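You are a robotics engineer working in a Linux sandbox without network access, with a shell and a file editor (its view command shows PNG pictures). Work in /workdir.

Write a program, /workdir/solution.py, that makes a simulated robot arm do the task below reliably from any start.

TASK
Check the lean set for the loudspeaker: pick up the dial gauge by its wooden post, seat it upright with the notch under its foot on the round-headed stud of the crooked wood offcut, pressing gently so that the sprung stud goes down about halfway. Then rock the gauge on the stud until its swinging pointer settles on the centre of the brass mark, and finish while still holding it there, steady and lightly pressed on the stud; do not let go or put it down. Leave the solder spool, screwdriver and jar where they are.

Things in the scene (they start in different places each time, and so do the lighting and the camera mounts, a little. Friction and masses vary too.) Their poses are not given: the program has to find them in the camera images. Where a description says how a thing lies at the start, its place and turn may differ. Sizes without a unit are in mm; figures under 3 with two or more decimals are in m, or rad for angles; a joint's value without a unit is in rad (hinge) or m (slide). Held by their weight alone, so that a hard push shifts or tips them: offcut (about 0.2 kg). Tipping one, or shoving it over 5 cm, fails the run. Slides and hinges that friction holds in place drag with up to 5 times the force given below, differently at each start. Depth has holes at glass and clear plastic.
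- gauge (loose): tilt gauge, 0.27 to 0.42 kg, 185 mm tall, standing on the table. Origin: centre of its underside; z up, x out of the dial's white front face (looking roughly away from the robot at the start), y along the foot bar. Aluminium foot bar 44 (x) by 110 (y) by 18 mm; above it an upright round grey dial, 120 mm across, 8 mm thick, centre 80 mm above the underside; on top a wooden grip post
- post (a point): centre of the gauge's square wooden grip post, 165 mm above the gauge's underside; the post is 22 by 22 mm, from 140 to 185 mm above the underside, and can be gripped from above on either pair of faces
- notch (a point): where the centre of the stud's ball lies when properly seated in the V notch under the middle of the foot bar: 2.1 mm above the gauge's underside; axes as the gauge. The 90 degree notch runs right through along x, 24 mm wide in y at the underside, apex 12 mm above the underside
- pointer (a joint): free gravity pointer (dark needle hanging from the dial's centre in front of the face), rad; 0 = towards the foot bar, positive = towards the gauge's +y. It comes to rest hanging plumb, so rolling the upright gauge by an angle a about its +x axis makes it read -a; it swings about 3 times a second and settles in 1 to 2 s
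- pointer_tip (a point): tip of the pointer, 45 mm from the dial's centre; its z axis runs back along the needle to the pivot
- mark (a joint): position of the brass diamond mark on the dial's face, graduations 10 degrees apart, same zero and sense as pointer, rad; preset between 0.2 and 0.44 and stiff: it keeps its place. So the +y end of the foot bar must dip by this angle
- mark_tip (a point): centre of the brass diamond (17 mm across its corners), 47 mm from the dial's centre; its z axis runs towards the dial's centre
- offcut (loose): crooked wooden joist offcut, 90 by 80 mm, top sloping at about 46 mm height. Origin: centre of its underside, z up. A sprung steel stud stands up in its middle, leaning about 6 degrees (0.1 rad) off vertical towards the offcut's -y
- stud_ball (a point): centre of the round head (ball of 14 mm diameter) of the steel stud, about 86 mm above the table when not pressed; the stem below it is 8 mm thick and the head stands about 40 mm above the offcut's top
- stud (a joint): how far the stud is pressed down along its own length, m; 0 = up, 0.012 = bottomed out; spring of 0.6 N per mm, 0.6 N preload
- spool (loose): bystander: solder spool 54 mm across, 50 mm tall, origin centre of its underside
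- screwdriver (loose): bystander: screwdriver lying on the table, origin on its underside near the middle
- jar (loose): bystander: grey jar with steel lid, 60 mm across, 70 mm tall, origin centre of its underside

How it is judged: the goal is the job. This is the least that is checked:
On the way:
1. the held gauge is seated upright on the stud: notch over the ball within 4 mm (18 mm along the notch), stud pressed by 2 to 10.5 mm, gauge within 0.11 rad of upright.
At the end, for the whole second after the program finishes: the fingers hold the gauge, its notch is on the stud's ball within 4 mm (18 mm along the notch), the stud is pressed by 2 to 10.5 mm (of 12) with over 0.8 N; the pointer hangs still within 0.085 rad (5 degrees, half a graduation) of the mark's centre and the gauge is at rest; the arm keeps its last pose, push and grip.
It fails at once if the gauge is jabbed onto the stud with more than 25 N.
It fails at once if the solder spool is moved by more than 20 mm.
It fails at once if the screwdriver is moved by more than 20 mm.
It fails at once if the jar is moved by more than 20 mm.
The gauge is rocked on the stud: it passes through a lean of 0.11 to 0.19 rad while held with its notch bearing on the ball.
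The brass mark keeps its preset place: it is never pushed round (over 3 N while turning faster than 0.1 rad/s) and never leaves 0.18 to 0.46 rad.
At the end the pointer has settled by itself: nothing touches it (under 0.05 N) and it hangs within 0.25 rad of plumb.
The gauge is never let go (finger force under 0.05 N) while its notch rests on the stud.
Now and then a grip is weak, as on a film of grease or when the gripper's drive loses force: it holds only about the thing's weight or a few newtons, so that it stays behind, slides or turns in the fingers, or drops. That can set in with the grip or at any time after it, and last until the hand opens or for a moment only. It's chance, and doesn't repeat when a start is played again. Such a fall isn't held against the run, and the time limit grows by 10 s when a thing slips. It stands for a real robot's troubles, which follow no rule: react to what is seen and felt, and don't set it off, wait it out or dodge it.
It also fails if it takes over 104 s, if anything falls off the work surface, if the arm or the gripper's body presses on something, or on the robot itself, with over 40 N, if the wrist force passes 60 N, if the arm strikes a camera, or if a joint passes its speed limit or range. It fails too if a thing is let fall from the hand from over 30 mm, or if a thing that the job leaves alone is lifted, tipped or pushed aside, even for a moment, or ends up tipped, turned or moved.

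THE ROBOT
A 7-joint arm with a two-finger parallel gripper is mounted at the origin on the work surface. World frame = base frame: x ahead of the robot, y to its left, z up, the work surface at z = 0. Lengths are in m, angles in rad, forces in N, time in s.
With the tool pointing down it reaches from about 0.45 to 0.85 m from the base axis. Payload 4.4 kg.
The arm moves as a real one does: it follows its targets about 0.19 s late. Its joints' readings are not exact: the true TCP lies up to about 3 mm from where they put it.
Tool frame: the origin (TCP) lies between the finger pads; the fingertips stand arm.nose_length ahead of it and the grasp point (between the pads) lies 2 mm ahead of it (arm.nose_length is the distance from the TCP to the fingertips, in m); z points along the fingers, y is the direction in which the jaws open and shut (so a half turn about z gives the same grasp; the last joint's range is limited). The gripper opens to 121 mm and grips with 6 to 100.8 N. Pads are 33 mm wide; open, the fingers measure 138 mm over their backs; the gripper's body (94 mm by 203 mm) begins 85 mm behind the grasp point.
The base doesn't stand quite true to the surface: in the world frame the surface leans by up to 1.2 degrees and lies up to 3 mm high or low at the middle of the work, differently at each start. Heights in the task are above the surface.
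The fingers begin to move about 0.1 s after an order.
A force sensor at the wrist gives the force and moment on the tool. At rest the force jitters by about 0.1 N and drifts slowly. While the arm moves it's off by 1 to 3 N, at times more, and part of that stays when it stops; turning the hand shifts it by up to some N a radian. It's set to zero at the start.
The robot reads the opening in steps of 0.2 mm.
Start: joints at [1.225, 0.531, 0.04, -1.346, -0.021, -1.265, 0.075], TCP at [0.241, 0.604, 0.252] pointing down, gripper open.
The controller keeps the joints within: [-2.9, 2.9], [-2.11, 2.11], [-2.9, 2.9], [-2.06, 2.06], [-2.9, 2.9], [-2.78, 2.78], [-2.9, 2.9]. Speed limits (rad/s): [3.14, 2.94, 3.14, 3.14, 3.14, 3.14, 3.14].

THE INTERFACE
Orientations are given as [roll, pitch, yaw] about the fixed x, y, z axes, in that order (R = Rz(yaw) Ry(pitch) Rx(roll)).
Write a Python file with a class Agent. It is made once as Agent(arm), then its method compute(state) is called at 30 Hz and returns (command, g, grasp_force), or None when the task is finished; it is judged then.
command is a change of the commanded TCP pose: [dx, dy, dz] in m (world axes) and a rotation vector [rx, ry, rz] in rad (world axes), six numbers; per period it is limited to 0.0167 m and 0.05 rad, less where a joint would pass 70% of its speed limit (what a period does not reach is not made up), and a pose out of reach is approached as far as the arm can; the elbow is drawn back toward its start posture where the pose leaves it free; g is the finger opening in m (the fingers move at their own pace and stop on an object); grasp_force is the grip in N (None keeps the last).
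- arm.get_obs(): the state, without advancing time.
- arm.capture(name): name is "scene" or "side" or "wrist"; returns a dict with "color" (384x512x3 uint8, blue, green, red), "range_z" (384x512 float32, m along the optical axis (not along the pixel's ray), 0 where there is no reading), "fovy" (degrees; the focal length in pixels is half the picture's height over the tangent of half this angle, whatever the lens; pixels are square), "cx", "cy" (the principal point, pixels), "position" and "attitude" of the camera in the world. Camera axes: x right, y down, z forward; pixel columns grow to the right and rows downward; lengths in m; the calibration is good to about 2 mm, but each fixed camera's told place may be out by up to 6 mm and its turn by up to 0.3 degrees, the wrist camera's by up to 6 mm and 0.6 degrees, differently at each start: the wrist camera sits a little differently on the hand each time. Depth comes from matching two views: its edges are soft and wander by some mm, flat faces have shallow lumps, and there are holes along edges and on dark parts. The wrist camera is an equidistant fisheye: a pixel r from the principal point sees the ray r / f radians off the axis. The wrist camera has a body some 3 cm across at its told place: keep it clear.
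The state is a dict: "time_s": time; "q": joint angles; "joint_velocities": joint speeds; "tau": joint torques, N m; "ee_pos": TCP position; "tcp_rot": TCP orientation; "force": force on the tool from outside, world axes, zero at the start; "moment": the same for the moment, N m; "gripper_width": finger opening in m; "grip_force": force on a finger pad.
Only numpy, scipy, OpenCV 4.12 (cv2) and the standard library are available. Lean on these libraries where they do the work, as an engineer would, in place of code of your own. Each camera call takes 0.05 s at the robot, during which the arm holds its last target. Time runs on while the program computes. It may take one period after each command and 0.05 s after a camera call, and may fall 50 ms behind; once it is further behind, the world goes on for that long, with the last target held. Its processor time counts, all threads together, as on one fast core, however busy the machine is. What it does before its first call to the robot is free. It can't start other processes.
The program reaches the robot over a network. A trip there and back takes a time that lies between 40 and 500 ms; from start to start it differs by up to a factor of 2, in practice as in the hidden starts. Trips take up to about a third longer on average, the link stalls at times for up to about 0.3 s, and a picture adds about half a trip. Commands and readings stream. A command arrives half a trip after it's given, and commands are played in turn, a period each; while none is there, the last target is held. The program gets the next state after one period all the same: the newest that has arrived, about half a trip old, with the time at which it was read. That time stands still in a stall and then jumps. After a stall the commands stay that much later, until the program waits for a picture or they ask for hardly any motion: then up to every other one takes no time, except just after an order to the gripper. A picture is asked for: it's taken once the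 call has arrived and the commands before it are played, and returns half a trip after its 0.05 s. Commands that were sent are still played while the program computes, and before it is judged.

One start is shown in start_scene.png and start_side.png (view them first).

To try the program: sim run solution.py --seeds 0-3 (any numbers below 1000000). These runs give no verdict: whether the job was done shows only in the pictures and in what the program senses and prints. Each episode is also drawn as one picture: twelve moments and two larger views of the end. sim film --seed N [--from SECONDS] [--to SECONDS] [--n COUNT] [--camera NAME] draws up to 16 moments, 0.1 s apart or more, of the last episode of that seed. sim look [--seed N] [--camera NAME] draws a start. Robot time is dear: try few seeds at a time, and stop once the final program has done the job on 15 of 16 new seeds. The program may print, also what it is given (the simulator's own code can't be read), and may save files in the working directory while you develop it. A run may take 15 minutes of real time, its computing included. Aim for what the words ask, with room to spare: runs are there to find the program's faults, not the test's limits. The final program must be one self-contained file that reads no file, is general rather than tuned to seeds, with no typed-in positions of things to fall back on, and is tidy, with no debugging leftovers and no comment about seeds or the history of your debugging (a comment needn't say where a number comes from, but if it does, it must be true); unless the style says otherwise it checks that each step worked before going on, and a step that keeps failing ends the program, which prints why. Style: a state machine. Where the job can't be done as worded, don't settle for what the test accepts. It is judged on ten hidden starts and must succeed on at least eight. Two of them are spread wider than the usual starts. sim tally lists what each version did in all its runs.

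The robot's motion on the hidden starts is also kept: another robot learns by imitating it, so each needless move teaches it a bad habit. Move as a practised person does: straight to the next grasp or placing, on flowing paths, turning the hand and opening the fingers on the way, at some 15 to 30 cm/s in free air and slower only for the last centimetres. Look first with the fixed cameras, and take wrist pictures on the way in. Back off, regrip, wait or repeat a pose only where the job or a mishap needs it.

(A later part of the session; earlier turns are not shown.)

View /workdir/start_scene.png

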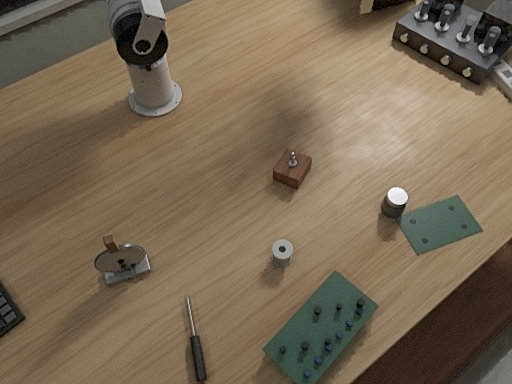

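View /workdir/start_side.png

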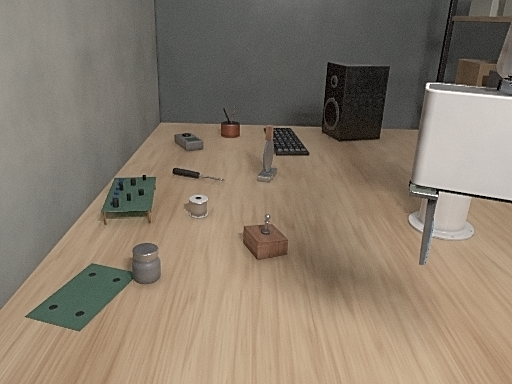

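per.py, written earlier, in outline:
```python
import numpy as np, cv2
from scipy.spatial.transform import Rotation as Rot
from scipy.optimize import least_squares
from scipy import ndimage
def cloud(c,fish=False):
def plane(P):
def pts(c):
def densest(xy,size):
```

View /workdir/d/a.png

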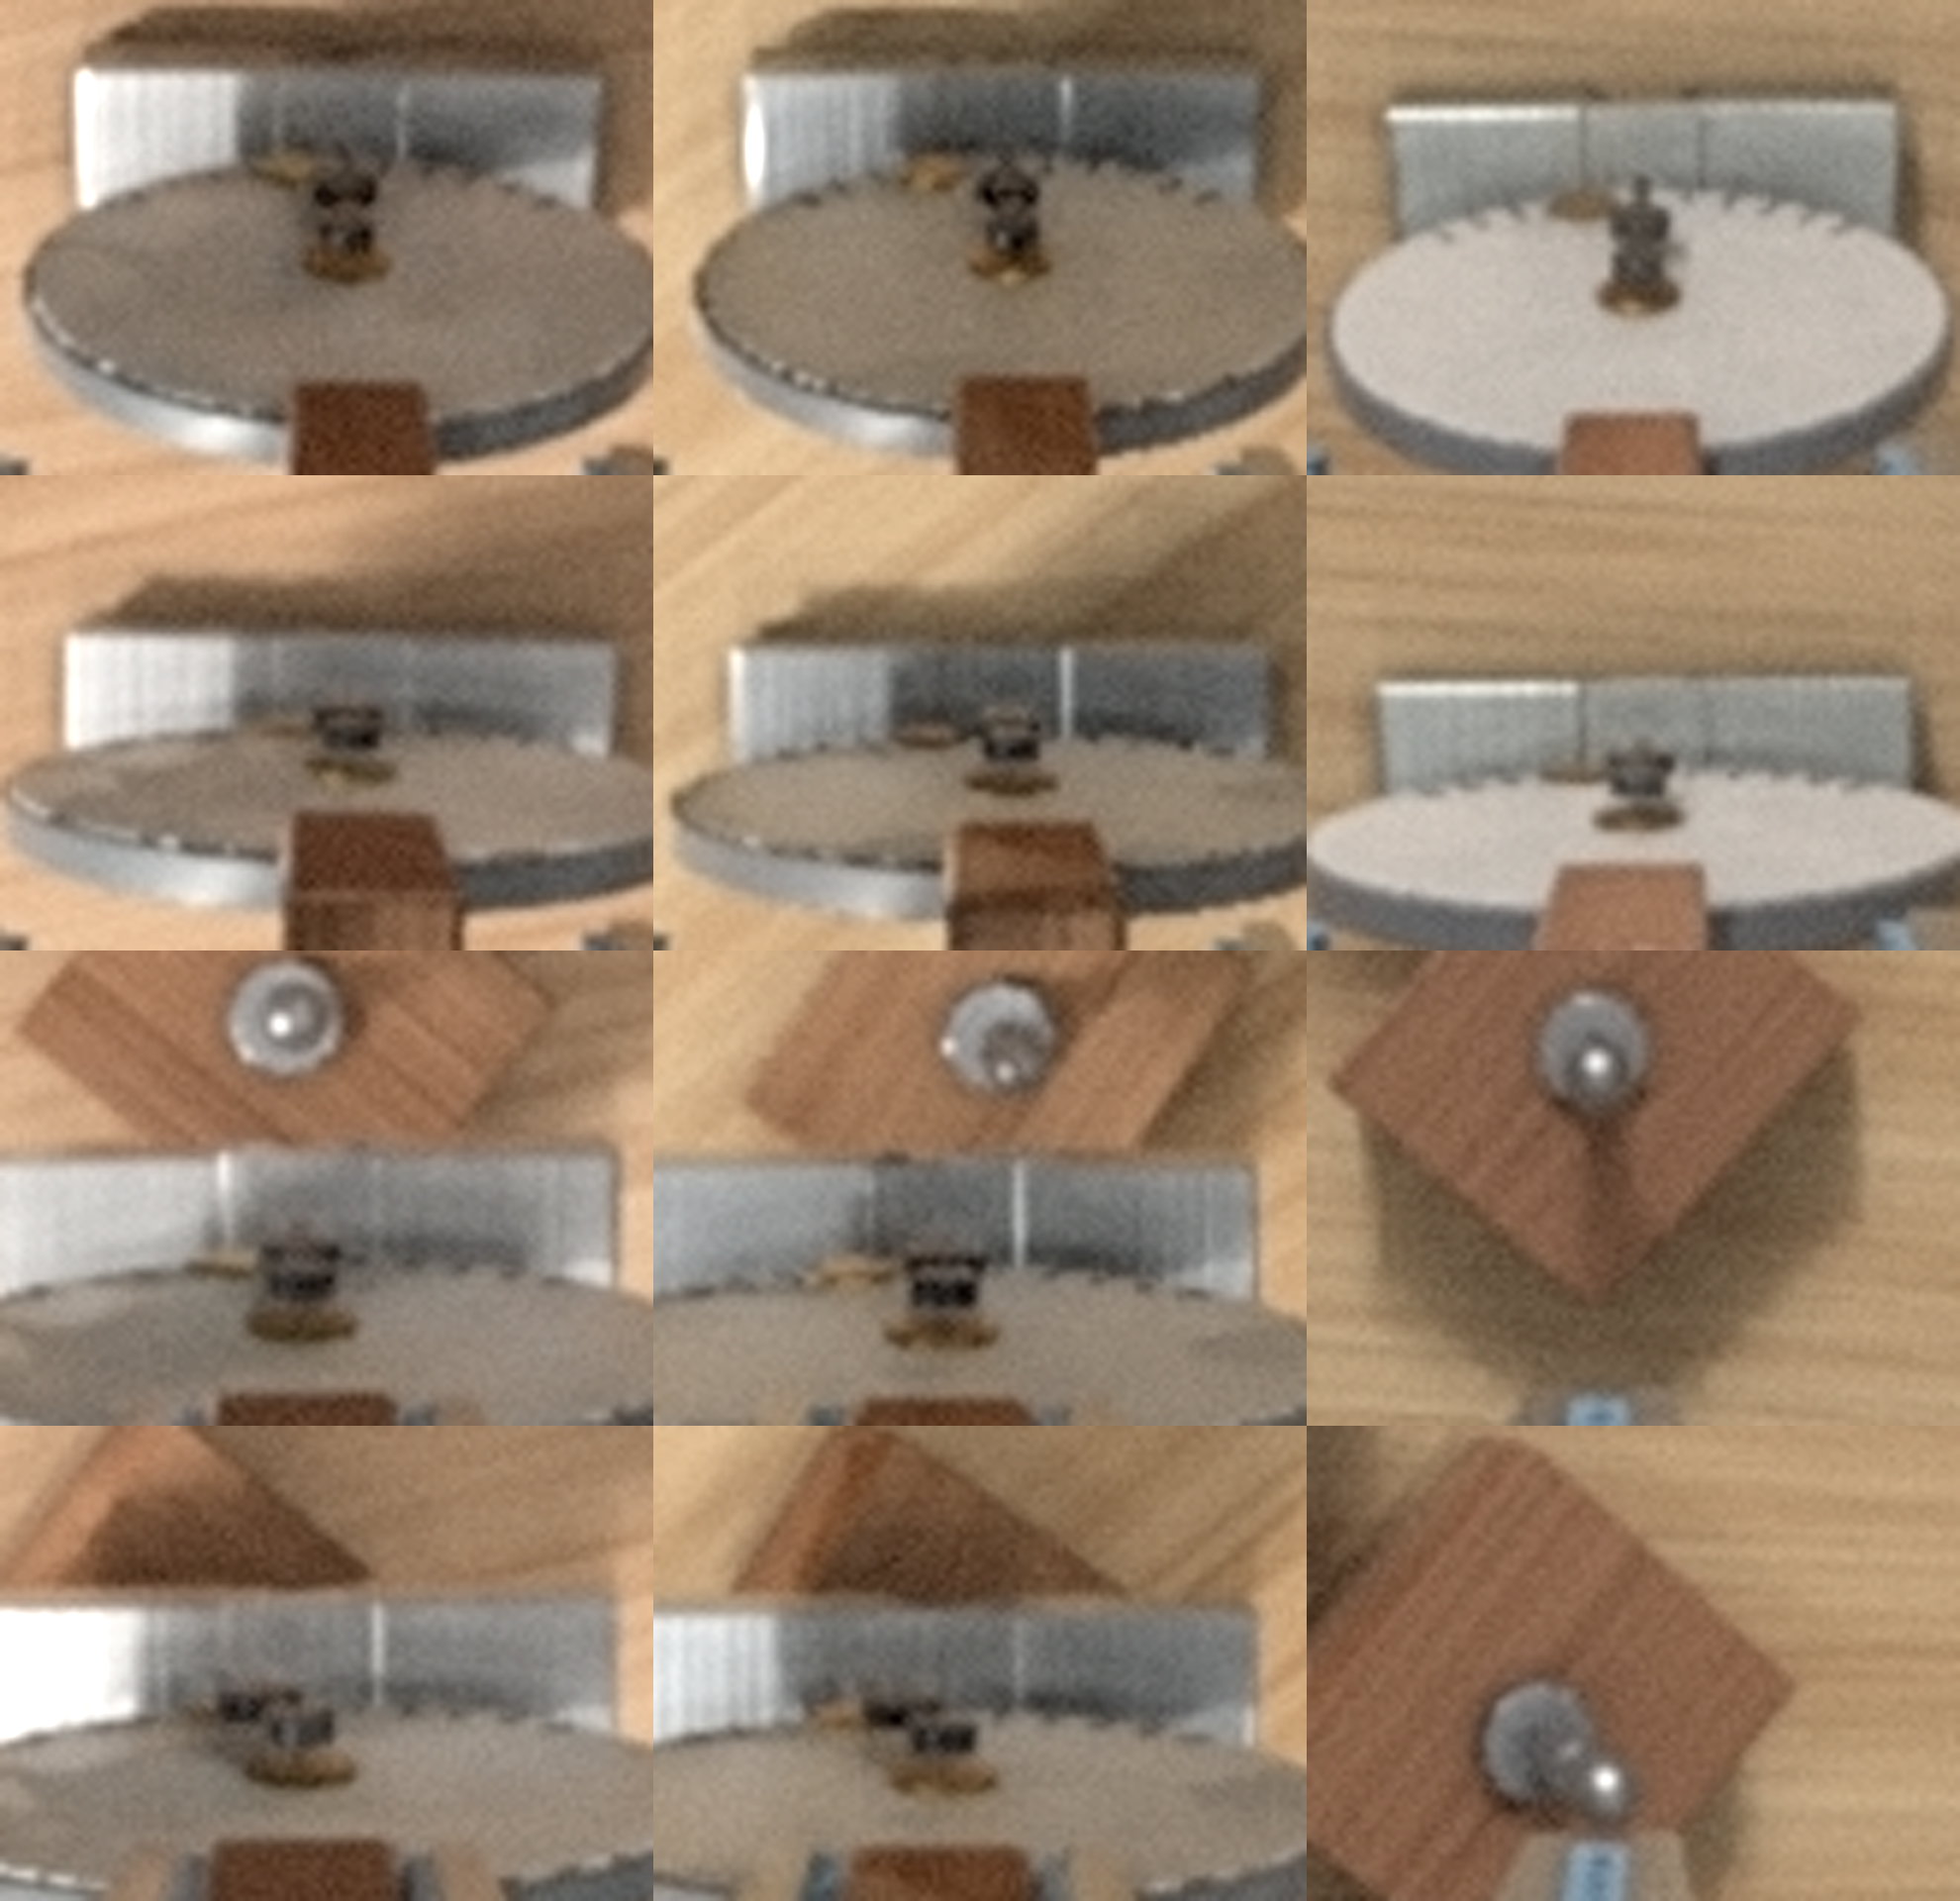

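```bash
cd /workdir; cat > v6.py <<'E'
from per import *
import pickle
def plot(P,C,a,b,ra,rb,s=3):
    I=np.full((int((rb[1]-rb[0])*s),int((ra[1]-ra[0])*s),3),255,'u1')
    for g in range(-400,400,10):
        col=(200,200,200) if g else (0,0,255)
        cv2.line(I,(int((g-ra[0])*s),0),(int((g-ra[0])*s),2000),col);cv2.line(I,(0,int((g-rb[0])*s)),(2000,int((g-rb[0])*s)),col)
    for p,c in zip(P,C): cv2.circle(I,(int((p[a]-ra[0])*s),int((p[b]-rb[0])*s)),1,c.tolist(),-1)
    return I
rows=[]
for i,k in((0,'b'),(1,'e')):
    c=pickle.load(open(f'd/e{i}.pkl','rb'))[1][k]
    Rt=Rot.from_euler('xyz',c['st']['tcp_rot']).as_matrix()
    P=((cloud(c,True)-c['st']['ee_pos'])@Rt)*1000
    m=(c['range_z']>0)&(abs(P[...,1])<80)&(abs(P[...,0])<80)
    P=P[m];C=c['color'][m]
    m=P[:,2]<(222 if k=='b' else 245)
    rows.append(np.hstack([plot(P,C,0,2,(-60,90),(-70,260)),plot(P,C,1,2,(-80,80),(-70,260)),plot(P[m],C[m],1,0,(-80,80),(-165,165))]))
cv2.imwrite('d/a.png',np.vstack(rows))
rows=[]
for k,y in [('a',185),('e',170)]:
    r=[]
    for i,x in enumerate((255,258,248)):
        c=pickle.load(open(f'd/e{i}.pkl','rb'))[1][k]
        z=c['range_z'][y-70:y+100,x-80:x+80];h=cv2.applyColorMap(((z-.15)/.35*255).clip(0,255).astype('u1'),cv2.COLORMAP_TURBO);h[z==0]=0
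        r.append(cv2.resize(h,None,fx=4,fy=4,interpolation=0))
    rows.append(np.hstack(r))
cv2.imwrite('d/b.png',np.vstack(rows))
E
python3 v6.py
```

View /workdir/d/a.png

View /workdir/d/b.png

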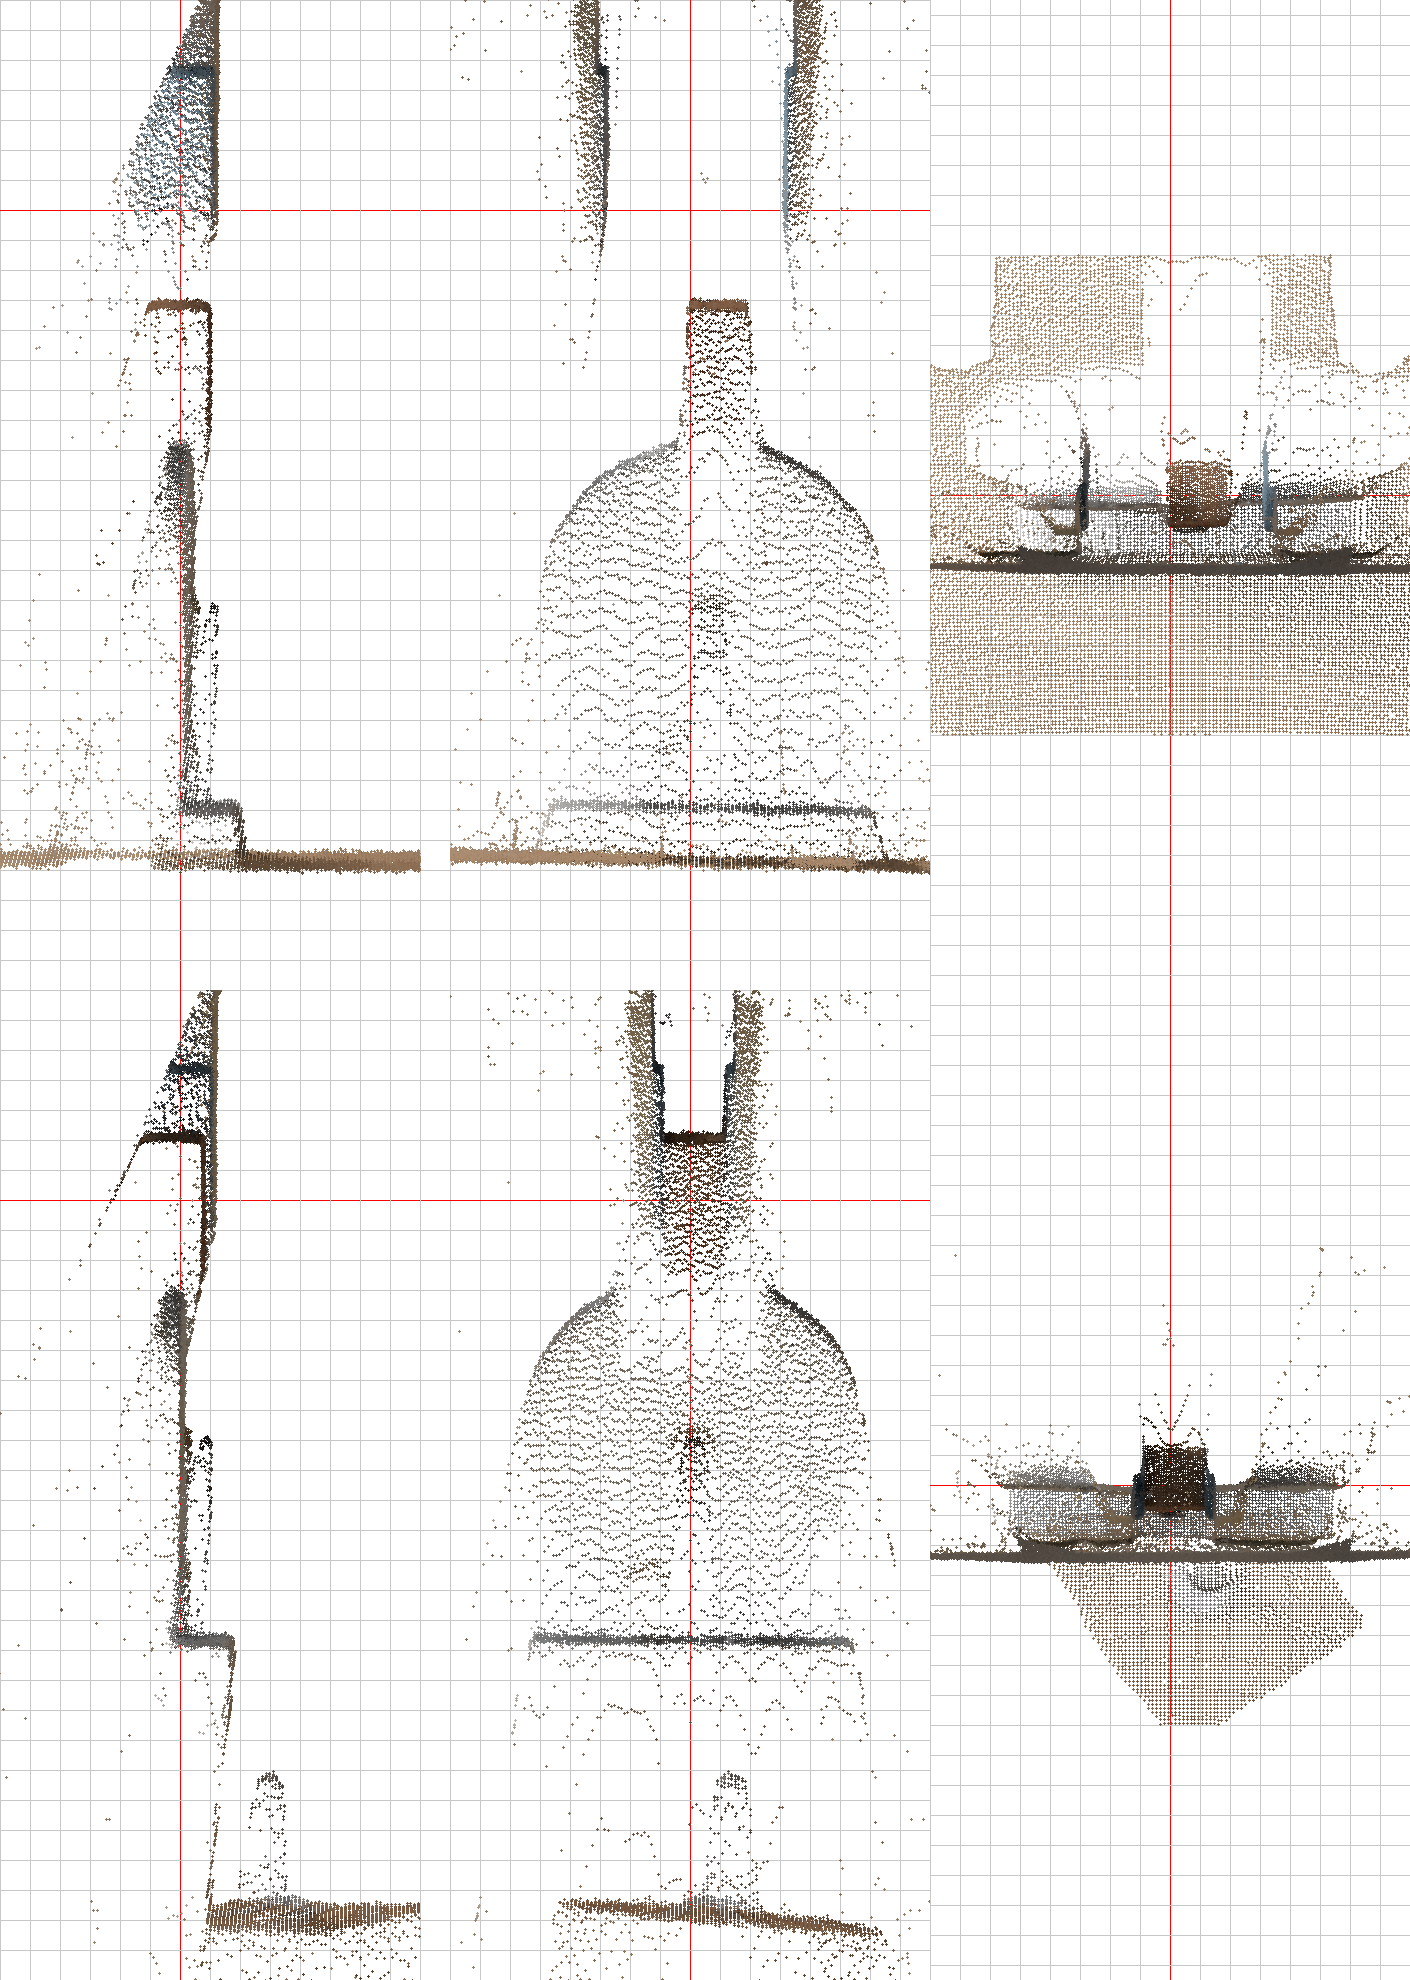

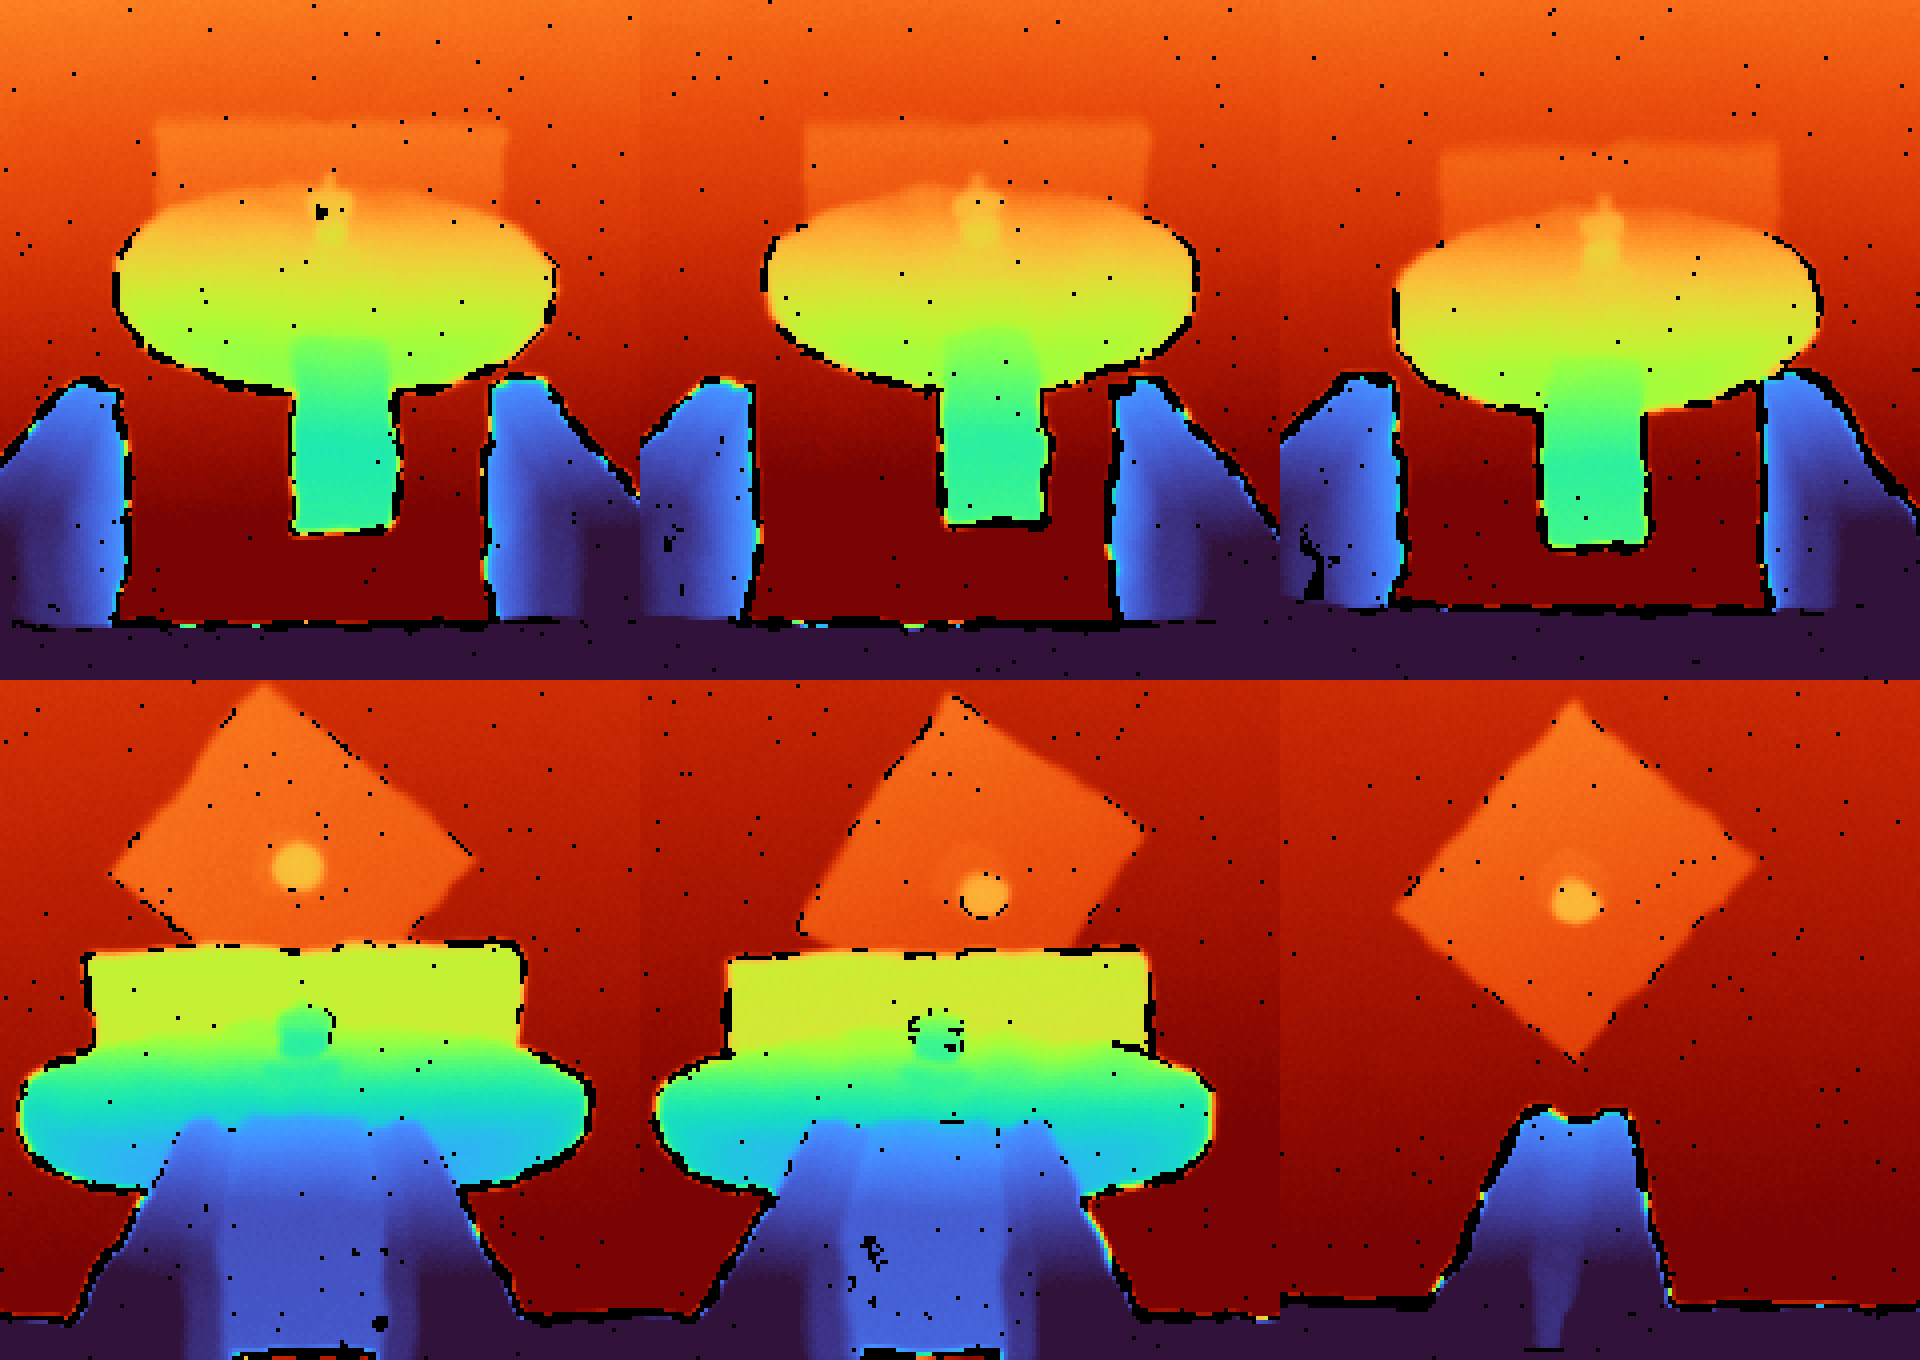

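```bash
cd /workdir; cat > k.py <<'E'
from per import *
import pickle
np.set_printoptions(precision=4,suppress=True,linewidth=200)
S=[l[0] for i in range(3) for l in pickle.load(open(f'd/e{i}.pkl','rb'))[0][::5]]
A=[];b=[]
for s in S:
    q=s['q'];R=np.eye(3);cols=[R[:,2]]
    R=Rot.from_euler('ZYZ',q[:3]).as_matrix();cols.append(R[:,2])
    R=R@Rot.from_euler('y',-q[3]).as_matrix();cols.append(R[:,2])
    cols.append(Rot.from_euler('xyz',s['tcp_rot']).as_matrix()[:,2])
    A.append(np.array(cols).T);b.append(s['ee_pos'])
A=np.vstack(A);b=np.hstack(b);x=np.linalg.lstsq(A,b,rcond=None)[0];print(x,abs(A@x-b).max())
print(np.min([s['q'] for s in S],0),np.max([s['q'] for s in S],0))
for i in range(2):
  log=pickle.load(open(f'd/e{i}.pkl','rb'))[0]
  N=np.array([l[0]['ee_pos']+Rot.from_euler('xyz',l[0]['tcp_rot']).apply([0,0,.165]) for l in log[-100::5]]);print(((N-N[0])*1000).round(1).T)
def fingers(c,st):
    Rt=Rot.from_euler('xyz',st['tcp_rot']).as_matrix()
    P=((cloud(c,True)-st['ee_pos'])@Rt)[c['range_z']>0]*1000;w=st['gripper_width']*500
    Q=P[(P[:,2]>-35)&(P[:,2]<0)&(abs(abs(P[:,1])-w)<20)&(abs(P[:,0])<30)]
    x0=np.percentile(Q[:,0],85)
    I=Q[(Q[:,0]<x0-4)&(Q[:,0]>x0-18)];l=np.median(I[I[:,1]<0,1]);r=np.median(I[I[:,1]>0,1]);y0=(l+r)/2
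    dy=abs(P[:,1]-y0)-(r-l)/2
    L=P[(dy>.8)&(dy<2.2)&(P[:,0]<x0-3)&(P[:,0]>x0-12)&(P[:,2]>-60)&(P[:,2]<-35)]
    return np.array([x0,y0,(r-l)/2-w,np.median(L[:,2]),L[:,2].std(),len(L)])
for i in range(6):
    d=pickle.load(open(f'd/p{i}.pkl','rb'));print(i,fingers(d['wrist'],d['st']))
for i in range(3):
    p=pickle.load(open(f'd/e{i}.pkl','rb'))[1]
    for k in ('a','b','c'): print(i,k,fingers(p[k],p[k]['st']))
    for k in('a0','a','b0','b','e0','e'):
        c=p[k];Rt=Rot.from_euler('xyz',c['st']['tcp_rot']);print(k,Rt.inv().apply(c['position']-c['st']['ee_pos'])*1000,(c['st']['ee_pos']-c['cmd'][0])*1000)
E
python3 k.py
```

```text
[0.3413 0.5188 0.3974 0.4132] 0.04924487394289312
[-0.342   0.1797 -0.3406 -1.81   -0.2766 -1.7714 -0.5523] [ 1.2253  0.8935  0.1139 -0.684   0.3033 -0.9448  1.1015]
[[ 0.  -0.2 -0.2 -0.2 -0.2 -0.2  0.   0.1 -0.2 -0.7 -0.8 -0.8 -0.6 -0.3 -0.1 -0.1 -0.1 -0.1 -0.1 -0. ]
 [ 0.  -0.1 -0.1 -0.1 -0.3 -1.  -0.9 -0.8 -0.4 -0.1  0.1  0.1  0.1  0.9  0.2  0.2  0.2  0.2  0.  -0.1]
 [ 0.  -0.5 -0.3 -0.2 -0.2 -0.   0.4  0.  -0.3 -0.6 -0.6 -0.6 -0.5 -0.7 -0.  -0.4 -0.4 -0.4 -0.2 -0.1]]
[[ 0.  -0.3 -0.3 -0.3 -0.3 -0.5 -0.9 -0.9 -0.8 -0.9 -1.  -1.  -0.5  0.  -0.1 -0.1 -0.1 -0.1 -0.1 -0.2]
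 [ 0.   0.1  0.1  0.1  0.1 -0.8 -0.5 -0.2 -0.1  0.   0.1  0.4  1.1  1.6  1.3  1.   0.7  0.2  0.  -0.1]
 [ 0.  -0.2 -0.2 -0.2 -0.2 -0.  -0.1 -0.3 -0.4 -0.4 -0.5 -0.6 -0.7 -0.8 -0.7 -0.6 -0.5 -0.2 -0.1 -0.1]]
0 [ 10.9731   1.4986   0.0209 -43.9108   3.6026 124.    ]
1 [ 15.3429   0.6787  -0.1346 -48.012    3.5392 126.    ]
2 [ 11.627    2.1268  -0.0864 -46.3367   4.4768 142.    ]
3 [ 12.6365  -3.6651  -0.1137 -45.8889   2.8564 114.    ]
4 [ 19.6601   1.9119  -0.0364 -43.4815   3.7694  84.    ]
5 [ 16.6669   0.7428  -0.113  -41.0421   3.3855  89.    ]
0 a [ 12.2585   1.926   -0.0303 -45.8565   2.3768 110.    ]
0 b [ 11.9545   1.8537   0.057  -46.3182   2.2367 104.    ]
0 c [ 11.635   -5.0842  -6.9418 -48.0082   3.1674  60.    ]
a0 [  64.0204    2.7324 -196.7996] [-0.6371  0.749   0.7137]
a [  69.3321    5.5079 -198.0166] [0.1254 0.2596 0.7053]
b0 [  77.0745    5.6709 -199.4244] [0.5359 0.6798 1.7628]
b [  68.9058    5.5473 -198.5365] [0.1007 0.4911 0.7618]
e0 [  69.7659   -4.6009 -199.0433] [0.6841 2.1005 0.8649]
e [  69.0569    5.888  -198.4675] [0.179  0.2563 0.7271]
1 a [ 11.0275   1.5285   0.0399 -43.8561   2.1556  96.    ]
1 b [ 11.3923   2.1189   0.0481 -44.0133   2.9323 114.    ]
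1 c [ 10.5302  -4.589   -6.2841 -44.1818   2.2103  47.    ]
a0 [  63.7395    2.421  -197.7534] [-0.5233  1.014   0.1576]
a [  68.9377    5.4694 -198.5891] [0.1255 0.0602 0.7485]
b0 [  76.3161    5.3734 -199.2524] [0.1853 0.4276 0.9082]
b [  69.2442    5.9897 -198.5124] [-0.0074  0.2064  0.5512]
e0 [  63.7339   -5.6823 -198.4821] [-0.8611  1.3324  0.6687]
e [  69.3154    5.6165 -198.4482] [0.0287 0.064  0.5397]
2 a [ 13.7899  -3.5322  -0.0833 -45.3405   3.1815  93.    ]
2 b [ 13.1132  -3.7393  -0.1571 -45.4681   2.2626 100.    ]
2 c [ 12.9297  -3.3692  -0.2879 -46.2904   1.5582 102.    ]
a0 [  64.542    -4.4915 -197.6783] [-0.5691  1.095   0.8525]
a [  69.835     5.6977 -198.1031] [-0.0903  0.021   0.6363]
b0 [  76.9362    6.0398 -200.0548] [ 0.3946 -0.182   0.8113]
b [  69.2138    5.5684 -198.3572] [0.1366 0.0256 0.5058]
e0 [  64.8177   20.3074 -198.1709] [-0.3092 -1.617   0.591 ]
e [  69.0909    5.6931 -198.4793] [0.1024 0.0241 0.455 ]
```

```bash
cd /workdir; cat > m.py <<'E'
from per import *
import pickle,time
np.set_printoptions(precision=3,suppress=True,linewidth=200)
def ext(d): return np.linalg.norm(np.maximum(d,0),axis=1)+np.minimum(d.max(1),0)
def sdf(p):
    foot=ext(abs(p-[0,0,.009])-[.022,.055,.009]);post=ext(abs(p-[0,0,.1625])-[.011,.011,.0225])
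    dial=ext(np.c_[abs(p[:,0])-.004,np.hypot(p[:,1],p[:,2]-.08)-.06])
    return np.minimum(np.minimum(foot,post),dial)
def fit(P,R,t):
    for gate,sc in((.012,.003),(.004,.001)):
        Q=(P-t)@R;Q=Q[abs(sdf(Q))<gate];Q=Q[::max(1,len(Q)//1500)];c=np.array([0,0,.1])
        f=lambda x: sdf((Q-c-x[:3])@Rot.from_rotvec(x[3:]).as_matrix()+c)
        x=least_squares(f,np.zeros(6),loss='cauchy',f_scale=sc,x_scale=[.001]*3+[.01]*3,max_nfev=12).x
        D=Rot.from_rotvec(x[3:]).as_matrix();t=t+R@(c+x[:3]-D@c);R=R@D
    return R,t,np.median(abs(f(x))),len(Q)
def proj(c,P):
    q=(P-c['position'])@Rot.from_euler('xyz',c['attitude']).as_matrix();f=192/np.tan(np.radians(c['fovy'])/2)
    r=np.hypot(q[...,0],q[...,1]);s=f*np.arctan2(r,q[...,2])/r
    return (q[...,0]*s+c['cx']).astype('f4'),(q[...,1]*s+c['cy']).astype('f4')
rows=[]
for i in range(3):
    p=pickle.load(open(f'd/e{i}.pkl','rb'))[1];post,yaw,o,pl=p['est'];r1=[];r2=[]
    for k in('a0','a','b0','b','e','h'):
        c=p[k];P=cloud(c,True)[c['range_z']>0];Rt=Rot.from_euler('xyz',c['st']['tcp_rot']).as_matrix()
        if k[0] in'ab':
            R=Rot.from_euler('z',yaw).as_matrix();t=np.r_[post,pl@np.r_[post,1]];P=P[(P[:,2]>t[2]+.008)&(P[:,2]<.198)]
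        else:
            R=Rt@np.diag([1,-1,-1]);t=c['st']['ee_pos']+Rt[:,2]*.167
            T=(P-c['st']['ee_pos'])@Rt;P=P[(T[:,2]>.022)|(abs(T[:,1])<.007)]
        t0=time.time();R,t,e,n=fit(P,R,t) if i<2 or k[0] in 'ab' else (R,t,0,0)
        print(i,k,t*1000,Rot.from_matrix(R).as_euler('xyz'),e*1000,n,'%.3f'%(time.time()-t0), (t-c['st']['ee_pos'])@Rt*1000,Rot.from_matrix(Rt.T@R@np.diag([1,-1,-1])).as_rotvec())
        y,z=np.meshgrid(np.arange(-40,40,.25),np.arange(100,10,-.25))
        G=np.dstack([np.full_like(y,6),y,z])/1000
        im=cv2.remap(c['color'],*proj(c,G@R.T+t),cv2.INTER_CUBIC);f=im.astype(float)
        ch=(f[...,2]+f[...,1]-2*f[...,0])/(f.sum(2)+20)
        im=np.clip(im*1.5,0,255).astype('u1');ch=cv2.applyColorMap((ch*500).clip(0,255).astype('u1'),cv2.COLORMAP_TURBO)
        for I in(im,ch): cv2.circle(I,(160,80),188,(0,255,0),1);cv2.line(I,(160,0),(160,360),(0,255,0),1)
        r1.append(im);r2.append(ch)
    rows+=[np.hstack(r1),np.hstack(r2)]
cv2.imwrite('d/a.png',np.vstack(rows))
E
python3 m.py
```

View /workdir/d/a.png

```text
0 a0 [640.517 275.578   9.798] [ 0.023 -0.002 -0.227] 0.47398719333194805 1677 0.222 [ 21.251   5.902 243.158] [0.026 0.25  0.026]
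0 a [640.561 276.015   9.76 ] [ 0.024 -0.002 -0.229] 0.48738871176446946 1697 0.279 [ 20.562   5.074 243.393] [0.027 0.251 0.026]
0 b0 [639.694 275.694   8.884] [ 0.024 -0.    -0.228] 0.4970530040410716 1788 0.203 [ -0.72    6.303 217.875] [0.023 0.003 0.028]
0 b [639.472 275.958   8.832] [ 0.022  0.003 -0.226] 0.48402339759785407 1719 0.169 [ -1.408   5.563 216.929] [ 0.022 -0.004  0.027]
0 e [536.593 -82.452 122.105] [ 0.021  0.001 -0.189] 0.41178507770671735 1755 0.355 [ -1.128  -1.287 158.621] [ 0.021 -0.003 -0.011]
0 h [581.394 -89.387  84.361] [-0.297  0.002 -0.19 ] 0.40770498634259966 1765 0.319 [ -0.8    -1.591 158.623] [ 0.023  0.    -0.011]
1 a0 [475.212 210.621   4.161] [ 0.014  0.002 -0.635] 0.5238536216698713 1672 0.174 [ 19.924  11.558 248.795] [ 0.014  0.248 -0.003]
1 a [475.026 210.509   4.122] [ 0.013  0.002 -0.636] 0.5735654422631764 1665 0.236 [ 18.869  11.474 249.696] [ 0.012  0.247 -0.005]
1 b0 [474.932 211.255   2.797] [ 0.016  0.005 -0.644] 0.4800685466970298 1746 0.181 [ -3.082  11.24  223.119] [ 0.016 -0.002  0.005]
1 b [474.979 211.136   2.63 ] [ 0.015  0.002 -0.643] 0.5557385613704051 1697 0.185 [ -3.772  10.991 222.918] [ 0.015 -0.003  0.004]
1 e [ 398.359 -199.     115.985] [ 0.01   0.003 -0.643] 0.44077391982535413 1678 0.293 [ -3.44    0.048 164.554] [ 0.01  -0.003  0.003]
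1 h [ 434.268 -225.982   79.086] [-0.311  0.001 -0.643] 0.4001135427233861 1682 0.252 [ -3.709   0.171 164.496] [ 0.009 -0.003  0.003]
2 a0 [ 508.472 -248.355    4.291] [0.005 0.01  0.095] 0.547242221765369 1501 0.202 [ 20.399  -2.698 249.182] [ 0.003  0.238 -0.015]
2 a [ 507.979 -247.582    4.345] [0.007 0.014 0.099] 0.6098279998564635 1533 0.198 [ 19.961  -4.554 249.09 ] [ 0.004  0.236 -0.02 ]
2 b0 [ 508.178 -248.641    3.629] [0.004 0.005 0.102] 0.7160943426381648 1679 0.168 [ -2.349  -3.914 222.183] [ 0.005 -0.004 -0.022]
2 b [ 508.363 -248.672    3.628] [0.004 0.002 0.096] 0.7130684349182896 1641 0.193 [ -2.386  -3.525 221.876] [ 0.003 -0.003 -0.016]
2 e [592.242 245.582 113.455] [-0.    -0.001  0.08 ] 0 0 0.000 [  0.   0. 167.] [0. 0. 0.]
2 h [636.983 248.404  76.616] [-0.32 -0.    0.08] 0 0 0.000 [ -0.  -0. 167.] [0. 0. 0.]
```

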